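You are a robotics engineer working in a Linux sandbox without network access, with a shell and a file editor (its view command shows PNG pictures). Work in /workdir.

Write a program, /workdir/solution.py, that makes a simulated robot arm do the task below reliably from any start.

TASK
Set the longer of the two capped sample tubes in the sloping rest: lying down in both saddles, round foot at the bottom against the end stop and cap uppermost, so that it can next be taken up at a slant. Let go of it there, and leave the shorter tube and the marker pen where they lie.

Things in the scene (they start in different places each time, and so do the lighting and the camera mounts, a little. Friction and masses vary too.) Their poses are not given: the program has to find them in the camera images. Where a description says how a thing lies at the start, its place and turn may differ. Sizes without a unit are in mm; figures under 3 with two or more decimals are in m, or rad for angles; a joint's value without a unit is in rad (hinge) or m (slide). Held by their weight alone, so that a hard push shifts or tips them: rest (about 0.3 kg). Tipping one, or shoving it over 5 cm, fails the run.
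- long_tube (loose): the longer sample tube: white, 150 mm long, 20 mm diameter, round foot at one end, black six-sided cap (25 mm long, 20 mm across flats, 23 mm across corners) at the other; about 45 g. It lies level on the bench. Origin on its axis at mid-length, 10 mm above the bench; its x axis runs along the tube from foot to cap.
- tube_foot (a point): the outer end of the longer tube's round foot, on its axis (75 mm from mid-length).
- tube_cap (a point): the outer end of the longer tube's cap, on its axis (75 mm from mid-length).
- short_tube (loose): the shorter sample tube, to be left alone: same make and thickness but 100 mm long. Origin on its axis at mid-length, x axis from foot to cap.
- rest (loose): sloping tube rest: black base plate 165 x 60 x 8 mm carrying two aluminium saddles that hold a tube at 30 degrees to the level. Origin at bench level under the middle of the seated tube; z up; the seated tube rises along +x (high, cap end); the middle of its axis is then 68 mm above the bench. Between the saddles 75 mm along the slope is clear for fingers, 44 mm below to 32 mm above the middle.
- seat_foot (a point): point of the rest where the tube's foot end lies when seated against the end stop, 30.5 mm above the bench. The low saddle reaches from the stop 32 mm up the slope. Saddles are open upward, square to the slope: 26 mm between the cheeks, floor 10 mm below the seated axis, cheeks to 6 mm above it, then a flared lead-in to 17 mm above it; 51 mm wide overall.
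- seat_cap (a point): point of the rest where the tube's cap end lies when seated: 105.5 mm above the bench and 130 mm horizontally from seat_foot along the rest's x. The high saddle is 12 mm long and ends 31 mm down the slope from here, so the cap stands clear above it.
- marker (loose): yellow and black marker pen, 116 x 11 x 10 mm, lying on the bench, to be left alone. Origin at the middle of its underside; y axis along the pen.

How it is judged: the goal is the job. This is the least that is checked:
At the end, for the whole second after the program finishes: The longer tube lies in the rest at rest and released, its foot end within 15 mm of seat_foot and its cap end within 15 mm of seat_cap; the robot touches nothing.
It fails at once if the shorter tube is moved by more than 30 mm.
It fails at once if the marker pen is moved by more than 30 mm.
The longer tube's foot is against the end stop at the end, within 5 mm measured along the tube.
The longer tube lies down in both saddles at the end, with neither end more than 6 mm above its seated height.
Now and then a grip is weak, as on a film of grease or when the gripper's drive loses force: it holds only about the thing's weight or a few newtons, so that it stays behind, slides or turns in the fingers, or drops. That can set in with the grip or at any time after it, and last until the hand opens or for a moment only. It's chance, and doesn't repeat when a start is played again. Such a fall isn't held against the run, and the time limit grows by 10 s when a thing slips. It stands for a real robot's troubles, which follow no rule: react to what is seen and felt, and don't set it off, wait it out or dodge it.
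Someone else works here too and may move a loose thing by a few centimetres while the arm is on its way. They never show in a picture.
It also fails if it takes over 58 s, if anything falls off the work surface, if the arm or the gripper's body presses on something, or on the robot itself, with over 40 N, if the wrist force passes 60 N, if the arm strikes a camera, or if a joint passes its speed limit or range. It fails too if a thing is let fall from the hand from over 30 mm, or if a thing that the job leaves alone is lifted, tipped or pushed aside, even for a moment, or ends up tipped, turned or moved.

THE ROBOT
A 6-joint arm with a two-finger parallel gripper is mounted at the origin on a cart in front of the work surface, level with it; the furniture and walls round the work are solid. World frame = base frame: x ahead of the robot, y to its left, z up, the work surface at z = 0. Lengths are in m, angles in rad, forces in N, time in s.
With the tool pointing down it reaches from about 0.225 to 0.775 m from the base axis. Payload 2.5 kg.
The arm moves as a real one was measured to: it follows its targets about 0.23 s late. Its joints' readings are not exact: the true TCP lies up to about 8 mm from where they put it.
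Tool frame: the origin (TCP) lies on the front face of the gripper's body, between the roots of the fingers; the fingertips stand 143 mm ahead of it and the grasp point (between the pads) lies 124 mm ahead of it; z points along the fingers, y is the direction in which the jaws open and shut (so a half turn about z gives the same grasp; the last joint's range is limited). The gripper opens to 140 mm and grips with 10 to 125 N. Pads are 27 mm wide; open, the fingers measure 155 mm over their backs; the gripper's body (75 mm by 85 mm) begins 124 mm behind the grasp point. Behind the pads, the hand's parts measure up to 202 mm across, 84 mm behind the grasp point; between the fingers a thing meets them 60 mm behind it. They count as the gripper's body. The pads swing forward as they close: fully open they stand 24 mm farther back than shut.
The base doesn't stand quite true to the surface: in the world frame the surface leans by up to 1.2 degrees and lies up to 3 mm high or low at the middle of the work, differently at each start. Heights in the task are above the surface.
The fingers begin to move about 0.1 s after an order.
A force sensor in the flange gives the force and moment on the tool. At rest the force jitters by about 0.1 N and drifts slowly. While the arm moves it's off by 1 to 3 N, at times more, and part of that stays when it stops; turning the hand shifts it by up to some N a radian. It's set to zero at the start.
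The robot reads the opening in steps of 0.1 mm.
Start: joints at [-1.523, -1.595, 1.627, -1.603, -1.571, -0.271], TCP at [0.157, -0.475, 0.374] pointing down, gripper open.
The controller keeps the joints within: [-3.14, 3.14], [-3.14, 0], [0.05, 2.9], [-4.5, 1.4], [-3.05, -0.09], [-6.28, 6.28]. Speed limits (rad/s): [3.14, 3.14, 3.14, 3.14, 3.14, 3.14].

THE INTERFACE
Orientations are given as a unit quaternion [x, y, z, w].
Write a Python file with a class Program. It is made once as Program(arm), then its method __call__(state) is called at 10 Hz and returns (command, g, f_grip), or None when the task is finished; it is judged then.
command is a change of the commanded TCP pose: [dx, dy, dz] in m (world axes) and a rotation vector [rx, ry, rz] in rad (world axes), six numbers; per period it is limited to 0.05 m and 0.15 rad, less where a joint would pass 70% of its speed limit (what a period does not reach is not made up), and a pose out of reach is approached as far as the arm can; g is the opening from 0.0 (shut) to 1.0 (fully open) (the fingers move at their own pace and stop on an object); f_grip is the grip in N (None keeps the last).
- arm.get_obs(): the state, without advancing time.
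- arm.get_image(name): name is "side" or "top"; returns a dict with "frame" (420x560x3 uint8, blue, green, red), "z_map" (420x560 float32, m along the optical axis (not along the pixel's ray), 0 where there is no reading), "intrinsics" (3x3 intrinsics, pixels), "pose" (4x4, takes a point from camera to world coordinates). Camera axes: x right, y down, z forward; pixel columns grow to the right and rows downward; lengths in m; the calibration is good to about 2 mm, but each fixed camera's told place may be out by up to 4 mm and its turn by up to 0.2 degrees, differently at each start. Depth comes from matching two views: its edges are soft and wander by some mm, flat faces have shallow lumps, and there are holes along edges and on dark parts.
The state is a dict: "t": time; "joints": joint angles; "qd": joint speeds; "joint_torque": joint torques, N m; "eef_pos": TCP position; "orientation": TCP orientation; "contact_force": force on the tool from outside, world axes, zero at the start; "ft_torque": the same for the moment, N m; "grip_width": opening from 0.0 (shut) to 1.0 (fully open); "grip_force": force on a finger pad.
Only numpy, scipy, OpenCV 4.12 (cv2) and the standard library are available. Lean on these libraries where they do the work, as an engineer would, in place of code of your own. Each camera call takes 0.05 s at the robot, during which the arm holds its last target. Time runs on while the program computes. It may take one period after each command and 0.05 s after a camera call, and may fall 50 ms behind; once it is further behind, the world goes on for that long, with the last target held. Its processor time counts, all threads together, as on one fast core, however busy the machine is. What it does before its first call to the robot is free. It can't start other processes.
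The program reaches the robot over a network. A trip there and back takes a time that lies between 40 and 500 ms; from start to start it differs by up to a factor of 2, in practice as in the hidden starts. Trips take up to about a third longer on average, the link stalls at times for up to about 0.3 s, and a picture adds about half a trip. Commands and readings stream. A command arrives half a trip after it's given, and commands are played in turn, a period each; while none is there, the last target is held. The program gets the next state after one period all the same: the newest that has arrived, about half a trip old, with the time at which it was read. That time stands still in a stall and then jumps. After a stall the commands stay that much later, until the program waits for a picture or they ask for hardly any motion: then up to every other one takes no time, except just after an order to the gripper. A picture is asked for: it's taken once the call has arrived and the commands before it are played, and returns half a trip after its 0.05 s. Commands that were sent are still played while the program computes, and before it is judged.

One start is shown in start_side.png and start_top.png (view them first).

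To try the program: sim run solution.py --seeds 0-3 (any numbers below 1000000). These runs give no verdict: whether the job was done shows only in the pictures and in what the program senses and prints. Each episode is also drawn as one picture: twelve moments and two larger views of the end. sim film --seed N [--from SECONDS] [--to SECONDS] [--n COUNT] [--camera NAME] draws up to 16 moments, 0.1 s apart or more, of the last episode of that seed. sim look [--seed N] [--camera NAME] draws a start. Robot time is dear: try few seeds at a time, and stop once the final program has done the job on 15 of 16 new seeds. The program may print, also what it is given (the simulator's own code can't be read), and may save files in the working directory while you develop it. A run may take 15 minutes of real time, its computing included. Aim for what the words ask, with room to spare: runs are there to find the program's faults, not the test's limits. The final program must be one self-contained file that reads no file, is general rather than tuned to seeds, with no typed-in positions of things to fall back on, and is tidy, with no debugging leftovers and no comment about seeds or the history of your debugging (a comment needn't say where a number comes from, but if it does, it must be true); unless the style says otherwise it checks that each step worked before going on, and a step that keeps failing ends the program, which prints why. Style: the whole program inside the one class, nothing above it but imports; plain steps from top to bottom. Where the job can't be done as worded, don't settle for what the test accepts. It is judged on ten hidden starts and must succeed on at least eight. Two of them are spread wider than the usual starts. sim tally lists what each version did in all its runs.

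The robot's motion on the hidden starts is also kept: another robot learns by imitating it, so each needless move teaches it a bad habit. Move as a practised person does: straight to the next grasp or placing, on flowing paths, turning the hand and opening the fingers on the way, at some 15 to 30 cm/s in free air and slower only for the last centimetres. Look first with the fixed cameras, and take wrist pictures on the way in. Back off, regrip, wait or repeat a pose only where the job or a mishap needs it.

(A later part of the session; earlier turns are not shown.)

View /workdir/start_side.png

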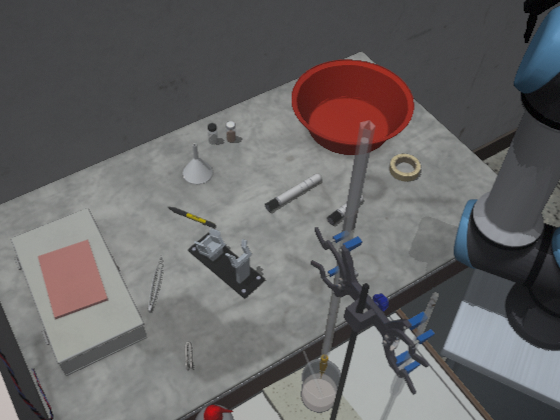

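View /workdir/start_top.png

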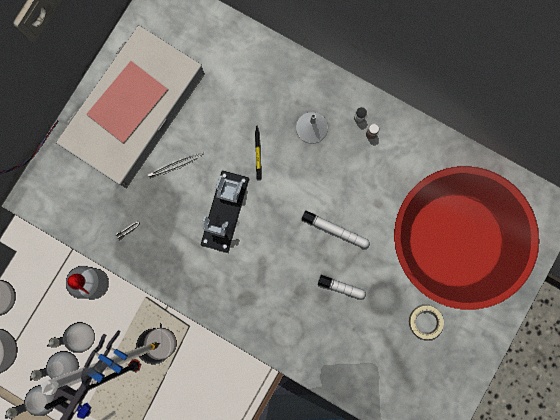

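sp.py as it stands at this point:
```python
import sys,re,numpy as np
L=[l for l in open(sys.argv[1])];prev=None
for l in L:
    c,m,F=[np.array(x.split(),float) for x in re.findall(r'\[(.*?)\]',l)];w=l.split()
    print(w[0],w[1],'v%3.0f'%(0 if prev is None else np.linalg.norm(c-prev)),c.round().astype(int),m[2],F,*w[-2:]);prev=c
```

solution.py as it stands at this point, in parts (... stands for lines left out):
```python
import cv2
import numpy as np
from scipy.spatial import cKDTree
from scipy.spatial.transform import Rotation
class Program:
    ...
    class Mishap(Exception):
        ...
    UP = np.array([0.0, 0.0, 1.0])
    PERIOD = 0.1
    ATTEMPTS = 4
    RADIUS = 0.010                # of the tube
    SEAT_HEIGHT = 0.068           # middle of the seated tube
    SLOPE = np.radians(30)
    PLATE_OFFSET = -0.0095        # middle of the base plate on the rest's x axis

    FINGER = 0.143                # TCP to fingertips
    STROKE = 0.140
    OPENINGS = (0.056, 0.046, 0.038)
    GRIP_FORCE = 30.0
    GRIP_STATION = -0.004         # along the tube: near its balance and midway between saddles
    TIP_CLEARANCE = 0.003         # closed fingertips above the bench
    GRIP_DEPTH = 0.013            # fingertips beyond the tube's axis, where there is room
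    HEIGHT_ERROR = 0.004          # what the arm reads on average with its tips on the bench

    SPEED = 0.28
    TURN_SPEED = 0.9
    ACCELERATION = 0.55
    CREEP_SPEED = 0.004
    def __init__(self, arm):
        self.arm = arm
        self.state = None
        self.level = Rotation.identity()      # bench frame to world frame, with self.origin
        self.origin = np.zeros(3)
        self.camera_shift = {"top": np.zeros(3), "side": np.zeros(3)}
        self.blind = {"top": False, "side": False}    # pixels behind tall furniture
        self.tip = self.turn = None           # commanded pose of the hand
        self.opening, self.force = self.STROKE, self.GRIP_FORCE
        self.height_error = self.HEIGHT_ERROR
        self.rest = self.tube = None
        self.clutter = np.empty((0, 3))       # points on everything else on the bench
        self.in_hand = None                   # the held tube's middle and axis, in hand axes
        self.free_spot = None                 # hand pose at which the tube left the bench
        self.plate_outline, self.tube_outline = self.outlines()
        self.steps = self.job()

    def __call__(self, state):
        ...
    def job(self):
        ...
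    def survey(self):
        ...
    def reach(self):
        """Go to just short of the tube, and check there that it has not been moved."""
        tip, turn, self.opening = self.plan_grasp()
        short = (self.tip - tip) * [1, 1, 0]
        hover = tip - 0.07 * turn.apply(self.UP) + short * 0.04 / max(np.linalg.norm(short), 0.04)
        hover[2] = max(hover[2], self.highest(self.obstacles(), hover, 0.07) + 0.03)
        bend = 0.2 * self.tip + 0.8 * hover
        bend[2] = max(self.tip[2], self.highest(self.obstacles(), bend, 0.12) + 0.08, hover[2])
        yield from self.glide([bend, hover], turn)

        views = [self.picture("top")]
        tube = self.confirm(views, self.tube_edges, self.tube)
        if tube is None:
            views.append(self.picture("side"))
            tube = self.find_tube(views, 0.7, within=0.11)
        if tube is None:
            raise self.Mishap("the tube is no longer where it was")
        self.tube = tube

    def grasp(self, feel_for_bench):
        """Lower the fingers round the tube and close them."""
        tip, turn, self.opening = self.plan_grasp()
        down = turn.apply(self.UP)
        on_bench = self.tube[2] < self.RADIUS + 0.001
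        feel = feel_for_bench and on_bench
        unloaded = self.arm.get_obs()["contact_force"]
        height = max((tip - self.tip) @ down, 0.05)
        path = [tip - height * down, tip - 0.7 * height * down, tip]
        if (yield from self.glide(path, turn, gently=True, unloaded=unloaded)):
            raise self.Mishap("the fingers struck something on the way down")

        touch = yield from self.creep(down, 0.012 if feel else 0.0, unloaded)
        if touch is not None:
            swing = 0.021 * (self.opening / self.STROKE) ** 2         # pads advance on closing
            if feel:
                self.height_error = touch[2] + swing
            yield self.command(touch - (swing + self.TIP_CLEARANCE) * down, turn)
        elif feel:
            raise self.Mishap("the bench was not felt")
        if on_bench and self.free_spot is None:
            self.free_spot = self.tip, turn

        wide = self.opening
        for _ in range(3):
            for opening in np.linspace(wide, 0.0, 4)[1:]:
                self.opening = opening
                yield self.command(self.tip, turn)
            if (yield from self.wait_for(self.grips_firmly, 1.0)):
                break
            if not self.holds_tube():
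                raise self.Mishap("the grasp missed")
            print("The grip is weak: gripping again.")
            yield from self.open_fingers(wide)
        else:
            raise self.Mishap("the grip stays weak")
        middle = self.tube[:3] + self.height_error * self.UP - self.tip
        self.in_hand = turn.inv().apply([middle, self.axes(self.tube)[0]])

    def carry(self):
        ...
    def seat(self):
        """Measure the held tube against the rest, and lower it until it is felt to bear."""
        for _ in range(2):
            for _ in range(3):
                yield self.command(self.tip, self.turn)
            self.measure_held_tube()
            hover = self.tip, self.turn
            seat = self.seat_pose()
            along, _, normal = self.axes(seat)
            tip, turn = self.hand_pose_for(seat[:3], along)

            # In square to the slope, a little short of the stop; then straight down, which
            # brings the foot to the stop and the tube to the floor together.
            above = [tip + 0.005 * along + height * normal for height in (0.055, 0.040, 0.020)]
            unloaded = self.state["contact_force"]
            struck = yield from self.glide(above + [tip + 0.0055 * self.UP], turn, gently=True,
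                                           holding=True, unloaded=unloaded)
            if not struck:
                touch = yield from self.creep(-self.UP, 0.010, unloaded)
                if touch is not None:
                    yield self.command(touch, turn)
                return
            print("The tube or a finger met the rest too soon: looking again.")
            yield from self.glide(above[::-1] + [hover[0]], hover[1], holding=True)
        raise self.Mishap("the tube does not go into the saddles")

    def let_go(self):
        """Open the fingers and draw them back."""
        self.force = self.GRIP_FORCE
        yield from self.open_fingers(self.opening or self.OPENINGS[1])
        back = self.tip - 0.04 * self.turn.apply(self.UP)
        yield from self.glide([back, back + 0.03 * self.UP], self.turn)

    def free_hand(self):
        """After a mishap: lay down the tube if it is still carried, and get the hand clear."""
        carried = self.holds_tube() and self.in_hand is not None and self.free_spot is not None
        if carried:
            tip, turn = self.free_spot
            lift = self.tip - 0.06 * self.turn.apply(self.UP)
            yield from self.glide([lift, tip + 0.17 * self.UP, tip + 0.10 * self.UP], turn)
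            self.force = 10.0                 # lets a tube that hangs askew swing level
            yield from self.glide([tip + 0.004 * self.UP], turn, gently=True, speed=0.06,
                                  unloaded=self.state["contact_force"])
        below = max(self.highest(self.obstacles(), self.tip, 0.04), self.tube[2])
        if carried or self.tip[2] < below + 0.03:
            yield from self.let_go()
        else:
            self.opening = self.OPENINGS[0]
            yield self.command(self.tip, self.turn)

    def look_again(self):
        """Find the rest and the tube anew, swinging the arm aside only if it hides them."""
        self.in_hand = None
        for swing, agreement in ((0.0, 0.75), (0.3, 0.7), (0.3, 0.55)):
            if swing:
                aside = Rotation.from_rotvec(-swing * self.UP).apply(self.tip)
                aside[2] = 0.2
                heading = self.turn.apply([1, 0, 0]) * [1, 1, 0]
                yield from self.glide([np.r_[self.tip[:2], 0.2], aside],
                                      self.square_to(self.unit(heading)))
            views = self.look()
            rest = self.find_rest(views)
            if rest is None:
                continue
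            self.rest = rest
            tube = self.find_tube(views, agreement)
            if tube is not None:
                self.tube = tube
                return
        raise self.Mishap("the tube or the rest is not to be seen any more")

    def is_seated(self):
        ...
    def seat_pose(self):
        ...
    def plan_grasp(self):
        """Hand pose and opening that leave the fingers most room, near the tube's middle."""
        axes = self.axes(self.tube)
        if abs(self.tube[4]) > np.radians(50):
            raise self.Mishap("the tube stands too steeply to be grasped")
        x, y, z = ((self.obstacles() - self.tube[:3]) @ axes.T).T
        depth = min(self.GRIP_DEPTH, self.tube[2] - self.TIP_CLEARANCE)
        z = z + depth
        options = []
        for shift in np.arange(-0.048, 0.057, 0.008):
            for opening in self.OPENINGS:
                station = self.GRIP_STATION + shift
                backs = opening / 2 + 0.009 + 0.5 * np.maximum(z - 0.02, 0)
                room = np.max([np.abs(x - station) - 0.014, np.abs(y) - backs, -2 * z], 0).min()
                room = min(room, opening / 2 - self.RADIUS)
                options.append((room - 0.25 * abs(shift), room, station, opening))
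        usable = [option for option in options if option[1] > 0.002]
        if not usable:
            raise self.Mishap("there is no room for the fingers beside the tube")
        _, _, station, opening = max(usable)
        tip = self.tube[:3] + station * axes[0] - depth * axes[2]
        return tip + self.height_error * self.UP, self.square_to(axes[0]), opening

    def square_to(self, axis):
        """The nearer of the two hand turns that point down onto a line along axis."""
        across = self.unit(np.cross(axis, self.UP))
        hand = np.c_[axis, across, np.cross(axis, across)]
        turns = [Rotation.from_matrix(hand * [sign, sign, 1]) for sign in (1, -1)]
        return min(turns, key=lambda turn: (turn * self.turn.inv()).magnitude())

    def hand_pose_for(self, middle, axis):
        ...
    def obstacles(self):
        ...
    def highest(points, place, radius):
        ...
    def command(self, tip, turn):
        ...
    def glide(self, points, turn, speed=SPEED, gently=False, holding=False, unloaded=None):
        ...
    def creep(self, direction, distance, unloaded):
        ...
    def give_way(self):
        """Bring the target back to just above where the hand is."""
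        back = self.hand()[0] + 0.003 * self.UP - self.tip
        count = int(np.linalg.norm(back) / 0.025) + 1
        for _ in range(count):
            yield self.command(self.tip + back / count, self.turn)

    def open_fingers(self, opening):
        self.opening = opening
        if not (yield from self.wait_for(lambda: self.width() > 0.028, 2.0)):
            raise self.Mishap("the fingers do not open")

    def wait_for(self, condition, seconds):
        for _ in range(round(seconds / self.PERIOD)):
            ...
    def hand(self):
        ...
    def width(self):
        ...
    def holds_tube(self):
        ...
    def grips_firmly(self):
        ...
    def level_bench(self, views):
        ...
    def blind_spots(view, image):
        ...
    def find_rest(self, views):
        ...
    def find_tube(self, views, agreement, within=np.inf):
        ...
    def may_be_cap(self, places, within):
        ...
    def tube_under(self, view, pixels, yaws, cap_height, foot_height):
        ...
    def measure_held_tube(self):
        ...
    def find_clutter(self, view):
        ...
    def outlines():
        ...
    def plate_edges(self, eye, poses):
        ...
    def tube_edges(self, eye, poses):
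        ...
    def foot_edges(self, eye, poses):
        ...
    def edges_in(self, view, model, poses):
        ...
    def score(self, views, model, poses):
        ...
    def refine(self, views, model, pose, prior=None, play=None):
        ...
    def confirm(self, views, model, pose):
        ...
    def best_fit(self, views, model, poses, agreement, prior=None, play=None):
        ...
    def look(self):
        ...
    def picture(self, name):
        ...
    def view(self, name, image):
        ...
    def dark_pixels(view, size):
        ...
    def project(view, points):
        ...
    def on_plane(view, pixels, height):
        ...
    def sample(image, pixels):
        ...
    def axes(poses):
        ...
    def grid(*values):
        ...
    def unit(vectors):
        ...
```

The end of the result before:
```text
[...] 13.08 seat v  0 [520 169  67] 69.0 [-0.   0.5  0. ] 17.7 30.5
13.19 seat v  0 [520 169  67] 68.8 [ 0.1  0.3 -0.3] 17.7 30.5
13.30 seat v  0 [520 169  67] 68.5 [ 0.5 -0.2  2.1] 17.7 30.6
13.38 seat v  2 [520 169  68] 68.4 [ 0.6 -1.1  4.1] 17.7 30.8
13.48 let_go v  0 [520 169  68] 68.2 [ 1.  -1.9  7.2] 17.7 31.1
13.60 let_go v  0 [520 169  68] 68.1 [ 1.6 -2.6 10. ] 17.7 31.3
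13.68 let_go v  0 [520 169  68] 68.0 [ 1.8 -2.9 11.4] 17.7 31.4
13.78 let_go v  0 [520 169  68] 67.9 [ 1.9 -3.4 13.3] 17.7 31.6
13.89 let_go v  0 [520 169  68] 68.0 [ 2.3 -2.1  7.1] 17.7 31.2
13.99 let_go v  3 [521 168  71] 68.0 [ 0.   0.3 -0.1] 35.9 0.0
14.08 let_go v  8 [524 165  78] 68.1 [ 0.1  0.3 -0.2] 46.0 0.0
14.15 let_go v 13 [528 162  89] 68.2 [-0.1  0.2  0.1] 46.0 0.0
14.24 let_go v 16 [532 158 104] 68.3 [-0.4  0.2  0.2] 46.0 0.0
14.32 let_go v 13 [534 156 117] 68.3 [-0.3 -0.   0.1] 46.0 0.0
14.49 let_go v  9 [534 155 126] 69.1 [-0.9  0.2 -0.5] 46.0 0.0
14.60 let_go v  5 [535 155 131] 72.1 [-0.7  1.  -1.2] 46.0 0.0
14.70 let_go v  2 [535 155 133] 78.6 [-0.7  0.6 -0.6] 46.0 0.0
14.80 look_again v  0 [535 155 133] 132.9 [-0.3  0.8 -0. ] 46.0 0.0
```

```bash
cd /workdir; python3 - <<'E'
s=open('solution.py').read()
def sub(a,b,new):
    global s
    i=s.index(a); j=s.index(b,i); s=s[:i]+new+s[j:]
def rep(a,b):
    global s
    assert a in s,a
    s=s.replace(a,b)
sub("        x, y, z = ((self.obstacles()","    def square_to",'''        points = (self.obstacles() - self.tube[:3]) @ axes.T
        x, y, z = points[np.abs(points[:, :2]).max(1) < 0.15].T
        depths = np.minimum(self.GRIP_DEPTHS, self.tube[2] - self.TIP_CLEARANCE)
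        options = []
        for shift, opening, depth in self.grid(np.arange(-0.048, 0.057, 0.008), self.OPENINGS, depths):
            station, above_tips = self.GRIP_STATION + shift, z + depth
            half_width = np.where(above_tips < 0.05, 0.014, 0.02)
            half_span = opening / 2 + 0.009 + 0.5 * np.maximum(above_tips - 0.02, 0)
            gaps = np.max([np.abs(x - station) - half_width, np.abs(y) - half_span, -2 * above_tips], 0)
            room = gaps.min(initial=opening / 2 - self.RADIUS)
            if room > 0.002:
                options.append((room - 0.25 * abs(shift) + 0.5 * depth, station, depth, opening))
        if not options:
            raise self.Mishap("there is no room for the fingers beside the tube")
        _, station, depth, self.wide = max(options)
        self.opening = self.wide
        tip = self.tube[:3] + station * axes[0] - depth * axes[2]
        return tip + self.height_error * self.UP, self.square_to(axes[0])

''')
rep('"""Hand pose and opening that leave the fingers most room, near the tube\'s middle."""','"""Hand pose for a grasp near the tube\'s middle with most room; sets the opening for it."""')
rep("tip, turn, self.opening = self.plan_grasp()","tip, turn = self.plan_grasp()")
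rep("    GRIP_DEPTH = 0.013            # fingertips beyond the tube's axis, where there is room","    GRIP_DEPTHS = (0.013, 0.007)  # fingertips beyond the tube's axis, where there is room")
rep("        wide = self.opening\n","")
rep("np.linspace(wide,","np.linspace(self.wide,")
rep("self.open_fingers(wide)","self.open_fingers()")
rep("self.open_fingers(self.opening or self.OPENINGS[1])","self.open_fingers()")
rep("""def open_fingers(self, opening):
        self.opening = opening""","""def open_fingers(self):
        self.opening = self.wide""")
rep("            self.opening = self.OPENINGS[0]\n","            self.opening = self.wide\n")
rep("        self.height_error = self.HEIGHT_ERROR\n","        self.wide = self.OPENINGS[0]          # the opening chosen for the present grasp\n        self.height_error = self.HEIGHT_ERROR\n")
rep("""        self.tube = tube

    def grasp""","""        self.tube = tube
        rest = self.find_rest(views)
        if rest is not None:
            self.rest = rest

    def grasp""")
rep("check there that it has not been moved","see there whether it or the rest has been moved")
rep("tip, turn = self.hand_pose_for(seat[:3], along)","tip, turn = self.hand_pose_for(seat[:3] - 0.0015 * along, along)")
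rep("""            # In square to the slope, a little short of the stop; then straight down, which
            # brings the foot to the stop and the tube to the floor together.
            above = [tip + 0.005 *""","""            # In square to the slope, a little short of the stop; then straight down, which
            # brings the tube to the floor and, aimed a shade beyond it, the foot to the stop.
            above = [tip + 0.006 *""")
rep("tip + 0.0055 * self.UP], turn","tip + 0.006 * self.UP], turn")
open('solution.py','w').write(s)
E
cat > inj.py <<'E'

Dev = Program
class Program(Dev):
    MODE = 'XX'
    fired = 0
    def measure_held_tube(s):
        Dev.measure_held_tube(s)
        if s.MODE=='putdown' and not s.fired:
            s.fired=1; raise s.Mishap('INJECTED turned')
    def __call__(s, st):
        c=Dev.__call__(s,st)
        if c is None: return c
        if s.MODE=='slip' and s.ph=='carry' and s.fired<8:
            if s.tip[2]>.07 or s.fired: s.fired+=1; return c[0],(.2 if s.fired<3 else 0),c[2]
        if s.MODE=='seatdrop' and s.ph=='seat' and s.fired<8:
            if s.tip[2]<.078 or s.fired: s.fired+=1; return c[0],(.22 if s.fired<4 else 0),c[2]
        return c
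E
for m in slip:12 putdown:13 seatdrop:14; do (cat solution.py devtail.py; sed "s/XX/${m%:*}/" inj.py) > dev.py; echo == $m; sim run dev.py --seeds ${m#*:} | sed 's/(forces smoothed.*limit)//'; done
```

```text
== slip:12
seed 12: ran (24.52 s, 0.44 s of it while the program computed)
  peaks : {'wrist_N': 21.37, 'joint_speed': 0.29}
  printed:
    id 574_197
    herr 4.0 tube [629.3 -22.   10.   82.3   0. ]
    Mishap: the tube slipped from the fingers.
    ends [[-153.5, 172.5, 65.0], [-228.7, 49.9, 21.8]] rest moved [0. 0. 0.]
    herr 4.4 tube [624.5 -13.9  10.   79.5   0. ]
    inhand [-2.8 -4.2 -6.7] [-1.    -0.001  0.   ] end dz 2.5
    ends [[-0.8, 1.0, 0.6], [-0.8, 0.3, 0.6]] rest moved [-0.1  0.1 -0. ]
    Done: the tube lies in the rest.
     reach@0.0 grasp@3.8 carry@6.7 free_hand@7.6 look_again@7.7 reach@8.5 grasp@9.6 carry@15.1 seat@17.1 let_go@20.9 look_again@22.3 end@22.3
seed 12 drawn, picture: /workdir/pics/film_34_12.png
1 run
== putdown:13
seed 13: ran (34.15 s, 0.56 s of it while the program computed)
  peaks : {'wrist_N': 20.47, 'joint_speed': 0.28}; upsets: ['long_tube was moved 32 mm at 3.2 s']
  printed:
    id 571_195
    herr 4.0 tube [542.3 -34.9  10.   85.3   0. ]
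    Mishap: INJECTED turned.
    ends [[-107.2, 252.7, 38.2], [-179.7, 132.3, -6.5]] rest moved [0. 0. 0.]
    herr 3.9 tube [541.2 -36.1  10.   84.4   0. ]
    inhand [-1.5 -1.5 -5.3] [-1.    -0.002  0.   ] end dz -4.8
    ends [[-0.3, -0.1, 0.5], [-0.4, -1.3, 0.5]] rest moved [ 0.2 -0.3  0. ]
    Done: the tube lies in the rest.
     reach@0.0 grasp@3.8 carry@7.1 seat@9.1 free_hand@10.2 let_go@14.1 look_again@15.4 reach@16.4 grasp@17.5 carry@22.7 seat@24.7 let_go@30.6 look_again@31.9 end@31.9
seed 13 drawn, picture: /workdir/pics/film_35_13.png
1 run
== seatdrop:14
seed 14: ran (16.34 s, 0.82 s of it while the program computed)
  peaks : {'wrist_N': 27.73, 'joint_speed': 0.32}
  printed:
    id 520_218
    herr 4.0 tube [618.3 -12.4  10.  120.6   0. ]
    inhand [-1.6 -5.8 -5.3] [-1.    -0.001  0.   ] end dz 7.7
    ends [[0.2, 0.9, 0.3], [0.2, -0.1, 0.3]] rest moved [-0.   0.2  0.3]
    Done: the tube lies in the rest.
     reach@0.0 grasp@4.6 carry@7.7 seat@9.4 let_go@12.6 look_again@13.9 end@13.9
seed 14 drawn, picture: /workdir/pics/film_36_14.png
1 run
```

```bash
cd /workdir; python3 sp.py data/r571_195.txt | awk '$1>22 && $1<31' | awk 'NR%2==0'; python3 sp.py data/r520_218.txt | awk '$1>10.5 && $1<13.3'
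```

View /workdir/pics/film_35_13.png

```text
22.19 grasp v  0 [541 -40   7] 0.5 [-3.3  3.1 13.6] 56.1 6.4
22.36 grasp v  0 [541 -40   7] 0.4 [-5.   4.  19.4] 56.1 9.3
22.58 grasp v  0 [541 -40   7] 4.4 [0.7 2.1 0.2] 37.8 0.0
22.80 carry v  8 [541 -40  17] 6.4 [ 1.3  2.  -0.6] 17.7 31.5
22.99 carry v 18 [541 -36  49] 6.8 [ 1.6  2.1 -0.8] 18.8 15.2
23.07 carry v 20 [540 -19  88] 6.8 [ 1.7  2.2 -0.8] 18.9 14.1
23.38 carry v 15 [539   2 112] 18.7 [ 1.1  1.9 -1.4] 18.9 14.0
23.60 carry v 14 [538  27 127] 41.7 [ 0.1  1.2 -1.1] 18.9 14.1
23.71 carry v 15 [536  55 135] 59.9 [ 1.6  0.6 -0.3] 18.9 14.0
24.00 carry v 18 [534  89 137] 102.4 [ 1.9 -1.2  0.6] 18.9 14.0
24.21 carry v 17 [533 124 131] 121.2 [ 0.9 -1.7  0.1] 18.9 14.0
24.38 carry v  9 [532 144 122] 130.6 [ 2.  -2.5  0.6] 18.9 14.0
24.61 carry v  2 [531 151 119] 135.1 [ 1.3 -3.8 -0.9] 18.9 14.0
24.81 seat v  0 [531 151 119] 131.4 [ 3.4 -4.4  0.5] 18.9 14.0
25.01 seat v  2 [534 152 119] 118.8 [ 3.1 -3.6 -0.1] 18.9 14.0
25.97 seat v 12 [550 161 117] 118.8 [ 3.5 -4.9  0.1] 18.9 14.0
26.20 seat v 15 [574 178 108] 118.8 [ 3.1 -4.8  0.1] 18.9 14.0
26.39 seat v  8 [576 188  92] 118.4 [ 2.5 -4.4  0.4] 18.9 14.0
26.60 seat v  5 [573 192  82] 115.3 [ 3.1 -4.  -0.1] 18.9 14.0
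26.80 seat v  3 [571 194  76] 104.5 [ 4.2 -5.1  0.1] 18.9 14.0
26.89 seat v  2 [570 195  73] 98.6 [ 3.8 -4.3  0. ] 18.9 14.0
27.19 seat v  0 [570 195  71] 83.2 [ 3.1 -4.   0.1] 18.9 14.0
27.33 seat v  0 [570 195  71] 79.4 [ 3.5 -4.5  0.8] 18.9 14.0
27.60 seat v  0 [570 195  70] 73.9 [ 3.4 -4.7  0.2] 18.9 14.0
27.77 seat v  0 [570 195  70] 72.1 [ 3.4 -4.3 -0.2] 18.9 14.0
27.99 seat v  0 [570 195  69] 70.9 [ 3.4 -4.5  0.5] 18.9 14.0
28.15 seat v  0 [570 195  68] 70.2 [ 3.3 -4.9  0.4] 18.9 14.0
28.40 seat v  0 [570 195  68] 69.6 [ 2.9 -4.4  0.4] 18.9 14.0
28.56 seat v  0 [570 195  67] 69.0 [ 2.9 -4.3  0.5] 18.9 14.0
28.79 seat v  0 [570 195  66] 68.2 [ 3.4 -5.   0.2] 18.9 14.0
28.99 seat v  0 [570 195  66] 67.5 [ 3.4 -4.7  0.2] 18.9 14.0
29.18 seat v  0 [570 195  65] 66.9 [ 3.4 -5.   1.1] 18.9 14.1
29.39 seat v  0 [570 195  64] 66.2 [ 4.  -5.1  1.6] 18.9 14.0
29.59 seat v  0 [570 195  64] 65.5 [ 4.  -4.6  1.8] 18.9 14.0
29.77 seat v  0 [570 195  63] 65.0 [ 3.7 -4.6  1.9] 18.9 14.0
29.96 seat v  0 [570 195  62] 64.4 [ 3.9 -4.9  2. ] 18.9 14.0
30.18 seat v  0 [570 195  62] 63.7 [ 3.9 -4.6  1.8] 18.9 14.0
30.40 seat v  0 [570 195  62] 63.0 [ 4.  -4.7  2.1] 18.9 14.0
30.60 let_go v  0 [570 195  62] 62.5 [ 3.8 -4.9  2.1] 18.9 14.0
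30.79 let_go v  0 [570 195  62] 62.1 [ 3.7 -5.   1.7] 19.1 14.0
30.99 let_go v  0 [570 195  62] 61.9 [ 3.2 -4.3  0.5] 21.3 0.0
10.92 seat v  8 [504 172 118] 118.9 [ 0.1 -0.1 -0.4] 17.7 30.5
10.99 seat v 13 [513 181 117] 118.9 [ 0.2 -0.1 -0.7] 17.7 30.5
11.11 seat v 17 [524 194 112] 118.9 [ 0.1 -0.  -0.5] 17.7 30.5
11.21 seat v 13 [528 203 104] 118.9 [ 0.  -0.  -0.7] 17.7 30.5
11.31 seat v 10 [527 208  95] 118.9 [-0.  -0.6 -0.5] 17.7 30.5
11.40 seat v  8 [524 210  88] 118.6 [-0.5 -0.1 -0.1] 17.7 30.5
11.51 seat v  6 [522 211  83] 117.7 [-1.3 -0.4  0. ] 17.7 30.5
11.61 seat v  4 [521 212  80] 115.4 [ 0.   0.7 -0. ] 17.7 30.5
11.69 seat v  3 [520 213  77] 111.9 [ 0.5  0.2 -0.1] 17.7 30.5
11.82 seat v  2 [519 213  74] 104.2 [ 0.9  0.2 -0.6] 17.7 30.5
11.92 seat v  2 [518 213  73] 97.1 [ 0.   0.9 -0.8] 17.7 30.5
12.00 seat v  1 [518 213  72] 91.7 [-0.   0.3 -0.1] 17.7 30.5
12.11 seat v  0 [518 213  72] 85.8 [-0.1  0.  -0.6] 17.7 30.5
12.21 seat v  0 [518 213  71] 81.6 [ 0.2  0.3 -0.3] 30.6 0.0
12.30 seat v  0 [518 213  71] 78.5 [0.5 0.4 0.3] 30.8 0.0
12.39 seat v  0 [518 213  70] 76.1 [-0.3  0.6 -0.1] 30.8 0.0
12.51 seat v  4 [518 213  74] 74.3 [ 2.8 -2.1 16. ] 17.3 29.9
12.57 let_go v  0 [518 213  74] 74.1 [ 3.3 -3.4 22.8] 17.3 30.4
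12.67 let_go v  0 [518 213  74] 73.8 [3.6 0.  8.8] 17.3 31.3
12.79 let_go v  0 [518 213  74] 71.8 [1.8 1.1 4.2] 17.3 33.8
12.88 let_go v  0 [518 213  74] 71.2 [1.4 1.  2.4] 18.2 23.0
12.97 let_go v  0 [518 213  74] 71.4 [-0.1  0.7 -0.5] 18.2 22.6
13.08 let_go v  3 [519 213  77] 72.7 [-0.1  0.7 -0.4] 32.2 0.0
13.20 let_go v  8 [523 211  83] 73.7 [ 0.1  0.7 -0.1] 55.7 0.0
13.27 let_go v 13 [528 209  95] 73.9 [-0.1  0.6 -0.4] 56.0 0.0
```

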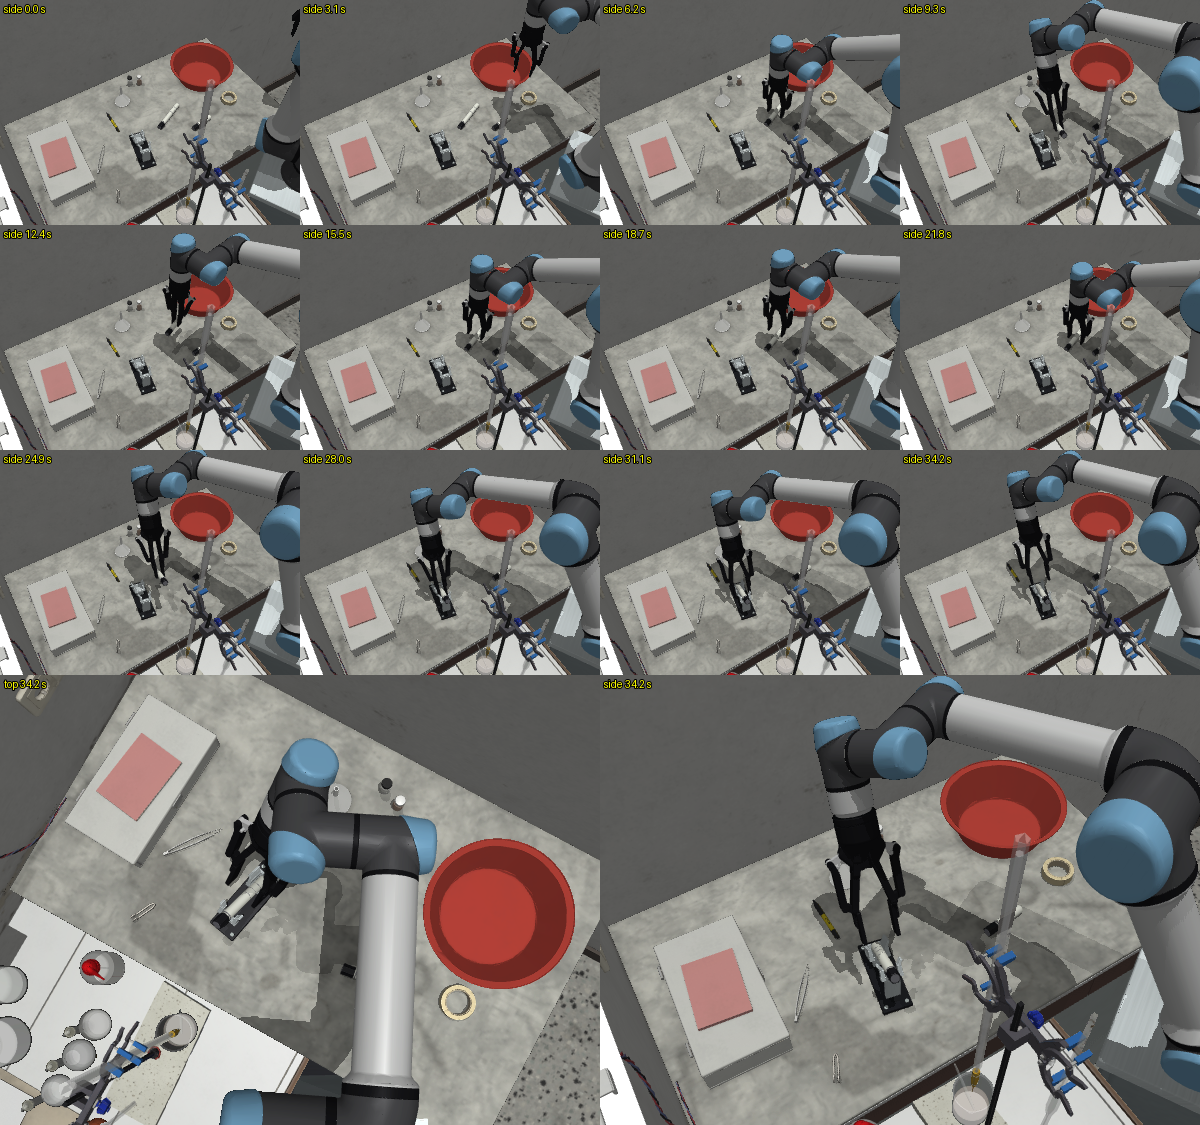

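```bash
cd /workdir; cat >> inj.py <<'E'
        return c
E
python3 - <<'E'
s=open('inj.py').read()
s=s.replace("        return c\n        return c\n","""        go=(s.MODE=='apex' and s.ph=='carry' and s.tip[2]>.125) or (s.MODE=='over' and s.ph=='seat' and s.tip[2]<.112) or (s.MODE=='beside' and s.ph=='seat')
        if (go or s.fired) and s.MODE in('apex','over','beside') and s.fired<4:
            s.fired+=1; return c[0],.25,c[2]
        return c
""")
open('inj.py','w').write(s)
E
for m in apex:15-16 over:17-18 beside:19; do (cat solution.py devtail.py; sed "s/XX/${m%:*}/" inj.py) > dev.py; echo == $m; sim run dev.py --seeds ${m#*:} | sed 's/(forces smoothed.*limit)//'; done
```

```text
== apex:15-16
seed 15: ran (38.18 s, 0.74 s of it while the program computed)
  peaks : {'wrist_N': 27.51, 'joint_speed': 0.3}
  printed:
    id 515_258
    herr 4.0 tube [657.5 -58.2  10.   90.6   0. ]
    Mishap: the tube slipped from the fingers.
    ends [[-73.6, 381.7, 18.8], [-216.2, 231.9, 14.5]] rest moved [0. 0. 0.]
    herr 2.7 tube [648.7 -50.   10.   93.1   0. ]
    Mishap: the tube slipped from the fingers.
    ends [[-37.0, 303.4, -2.3], [-104.8, 187.3, -49.8]] rest moved [0. 0. 0.]
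    herr 2.4 tube [561.2   9.3  10.  128.5   0. ]
    inhand [-0.7 -6.1 -4.9] [-1.    -0.002  0.001] end dz 0.2
    ends [[-1.6, -1.1, 0.2], [-1.6, 0.3, 0.2]] rest moved [-0.3  0.1 -0.2]
    Done: the tube lies in the rest.
     reach@0.0 grasp@4.1 carry@7.4 free_hand@8.4 look_again@8.4 reach@9.5 grasp@10.6 carry@17.0 free_hand@18.7 look_again@18.8 reach@19.8 grasp@21.1 carry@27.3 seat@29.3 let_go@34.3 look_again@35.7 end@35.7
seed 16: ran (37.64 s, 1.12 s of it while the program computed)
  peaks : {'wrist_N': 20.22, 'joint_speed': 0.29}; upsets: ['long_tube was moved 20 mm at 3.6 s']
  printed:
    id 540_115
    herr 4.0 tube [ 697.2 -119.6   10.    78.4    0. ]
    Mishap: the tube slipped from the fingers.
    ends [[-239.1, 82.5, 114.4], [-305.4, -32.3, 66.0]] rest moved [0. 0. 0.]
    herr 4.3 tube [ 697.6 -119.4   10.    79.6    0. ]
    Mishap: the tube slipped from the fingers.
    ends [[-175.5, 82.0, 77.7], [-227.0, -15.7, 20.8]] rest moved [0. 0. 0.]
    herr 4.5 tube [638.6 -60.9  10.   87.8   0. ]
    inhand [-3.2  0.2 -7.8] [-1.    -0.004  0.   ] end dz 1.7
    ends [[0.1, 0.5, 0.6], [0.1, -0.5, 0.6]] rest moved [ 0.1 -0.1 -0. ]
    Done: the tube lies in the rest.
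     reach@0.0 grasp@4.1 carry@7.9 free_hand@8.7 look_again@8.8 reach@9.8 grasp@10.9 carry@15.6 free_hand@17.0 look_again@17.1 reach@20.8 grasp@22.3 carry@27.5 seat@29.4 let_go@33.9 look_again@35.2 end@35.2
seed 15 drawn, picture: /workdir/pics/film_38_15.png
seed 16 drawn, picture: /workdir/pics/film_38_16.png
2 run
== over:17-18
seed 17: ran (30.49 s, 0.51 s of it while the program computed)
  peaks : {'wrist_N': 30.29, 'joint_speed': 0.36}
  printed:
    id 466_129
    herr 4.0 tube [450.  -49.5  10.   92.1   0. ]
    Mishap: the tube slipped from the fingers.
    ends [[-1.1, 127.2, -22.6], [-21.9, 120.5, -98.4]] rest moved [0. 0. 0.]
    herr 3.9 tube [353.8  75.2   9.9 124.   -0.4]
    inhand [-2.6  1.8 -7. ] [-1.    -0.001  0.   ] end dz 1.9
    ends [[-1.7, -0.2, 0.1], [-1.7, -0.4, 0.1]] rest moved [-0.5  0.5 -0.2]
    Done: the tube lies in the rest.
     reach@0.0 grasp@3.5 carry@6.6 seat@8.3 free_hand@10.3 let_go@10.3 look_again@11.2 reach@11.9 grasp@13.2 carry@20.8 seat@22.2 let_go@26.8 look_again@28.1 end@28.1
seed 18: ran (35.88 s, 1.41 s of it while the program computed)
  peaks : {'wrist_N': 5.55, 'joint_speed': 0.33}; upsets: ['long_tube was moved 35 mm at 3.7 s']
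  printed:
    id 475_177
    herr 4.0 tube [630.2 -25.1  10.   66.    0. ]
    Mishap: the tube slipped from the fingers.
    ends [[-110.1, -7.6, 52.0], [-117.5, -1.9, 5.7]] rest moved [0. 0. 0.]
    Mishap: the tube is no longer where it was.
    ends [[-109.6, -7.2, 51.7], [-117.1, -1.9, 5.2]] rest moved [0. 0. 0.]
    Mishap: the tube is no longer where it was.
    ends [[-114.2, 0.5, 44.3], [-119.9, -1.3, 3.4]] rest moved [0. 0. 0.]
    herr 4.0 tube [588.6 169.1  30.1 173.5  14.1]
    inhand [ -2.5  -4.8 -13.1] [-1.     0.002 -0.   ] end dz 3.0
    ends [[0.8, -1.3, 0.1], [0.8, -2.5, 0.1]] rest moved [-0.5  0.4  0.5]
    Done: the tube lies in the rest.
     reach@0.0 grasp@3.9 carry@7.6 seat@10.4 free_hand@12.3 let_go@12.3 look_again@13.2 reach@14.1 free_hand@15.5 look_again@16.6 reach@17.4 free_hand@18.4 look_again@19.4 reach@22.5 grasp@24.1 carry@26.9 seat@28.4 let_go@32.4 look_again@33.7 end@33.7
seed 17 drawn, picture: /workdir/pics/film_40_17.png
seed 18 drawn, picture: /workdir/pics/film_40_18.png
2 run
== beside:19
seed 19: ran (16.94 s, 1.23 s of it while the program computed)
  peaks : {'wrist_N': 2.81, 'joint_speed': 0.35}
  printed:
    id 558_264
    herr 4.0 tube [603.  -15.8  10.   60.9   0. ]
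    Mishap: the tube slipped from the fingers.
    ends [[-3.8, 40.6, -1.8], [-34.8, 53.3, -92.2]] rest moved [0. 0. 0.]
    Mishap: there is no room for the fingers beside the tube.
    ends [[-3.7, 40.9, -1.6], [-34.9, 53.2, -92.3]] rest moved [0. 0. 0.]
    Mishap: there is no room for the fingers beside the tube.
    ends [[-4.0, 41.4, -1.9], [-35.0, 53.4, -92.5]] rest moved [0. 0. 0.]
    Mishap: there is no room for the fingers beside the tube.
    ends [[-3.9, 40.6, -1.8], [-35.0, 53.5, -92.4]] rest moved [0. 0. 0.]
    Stopped: the tube is not seated after 4 attempts.
     reach@0.0 grasp@4.0 carry@7.0 seat@9.6 free_hand@10.6 let_go@10.6 look_again@11.5 reach@12.3 free_hand@12.3 look_again@12.8 reach@13.5 free_hand@13.5 look_again@13.7 reach@14.4 free_hand@14.4 look_again@14.7 end@14.7
seed 19 drawn, picture: /workdir/pics/film_41_19.png
1 run
```

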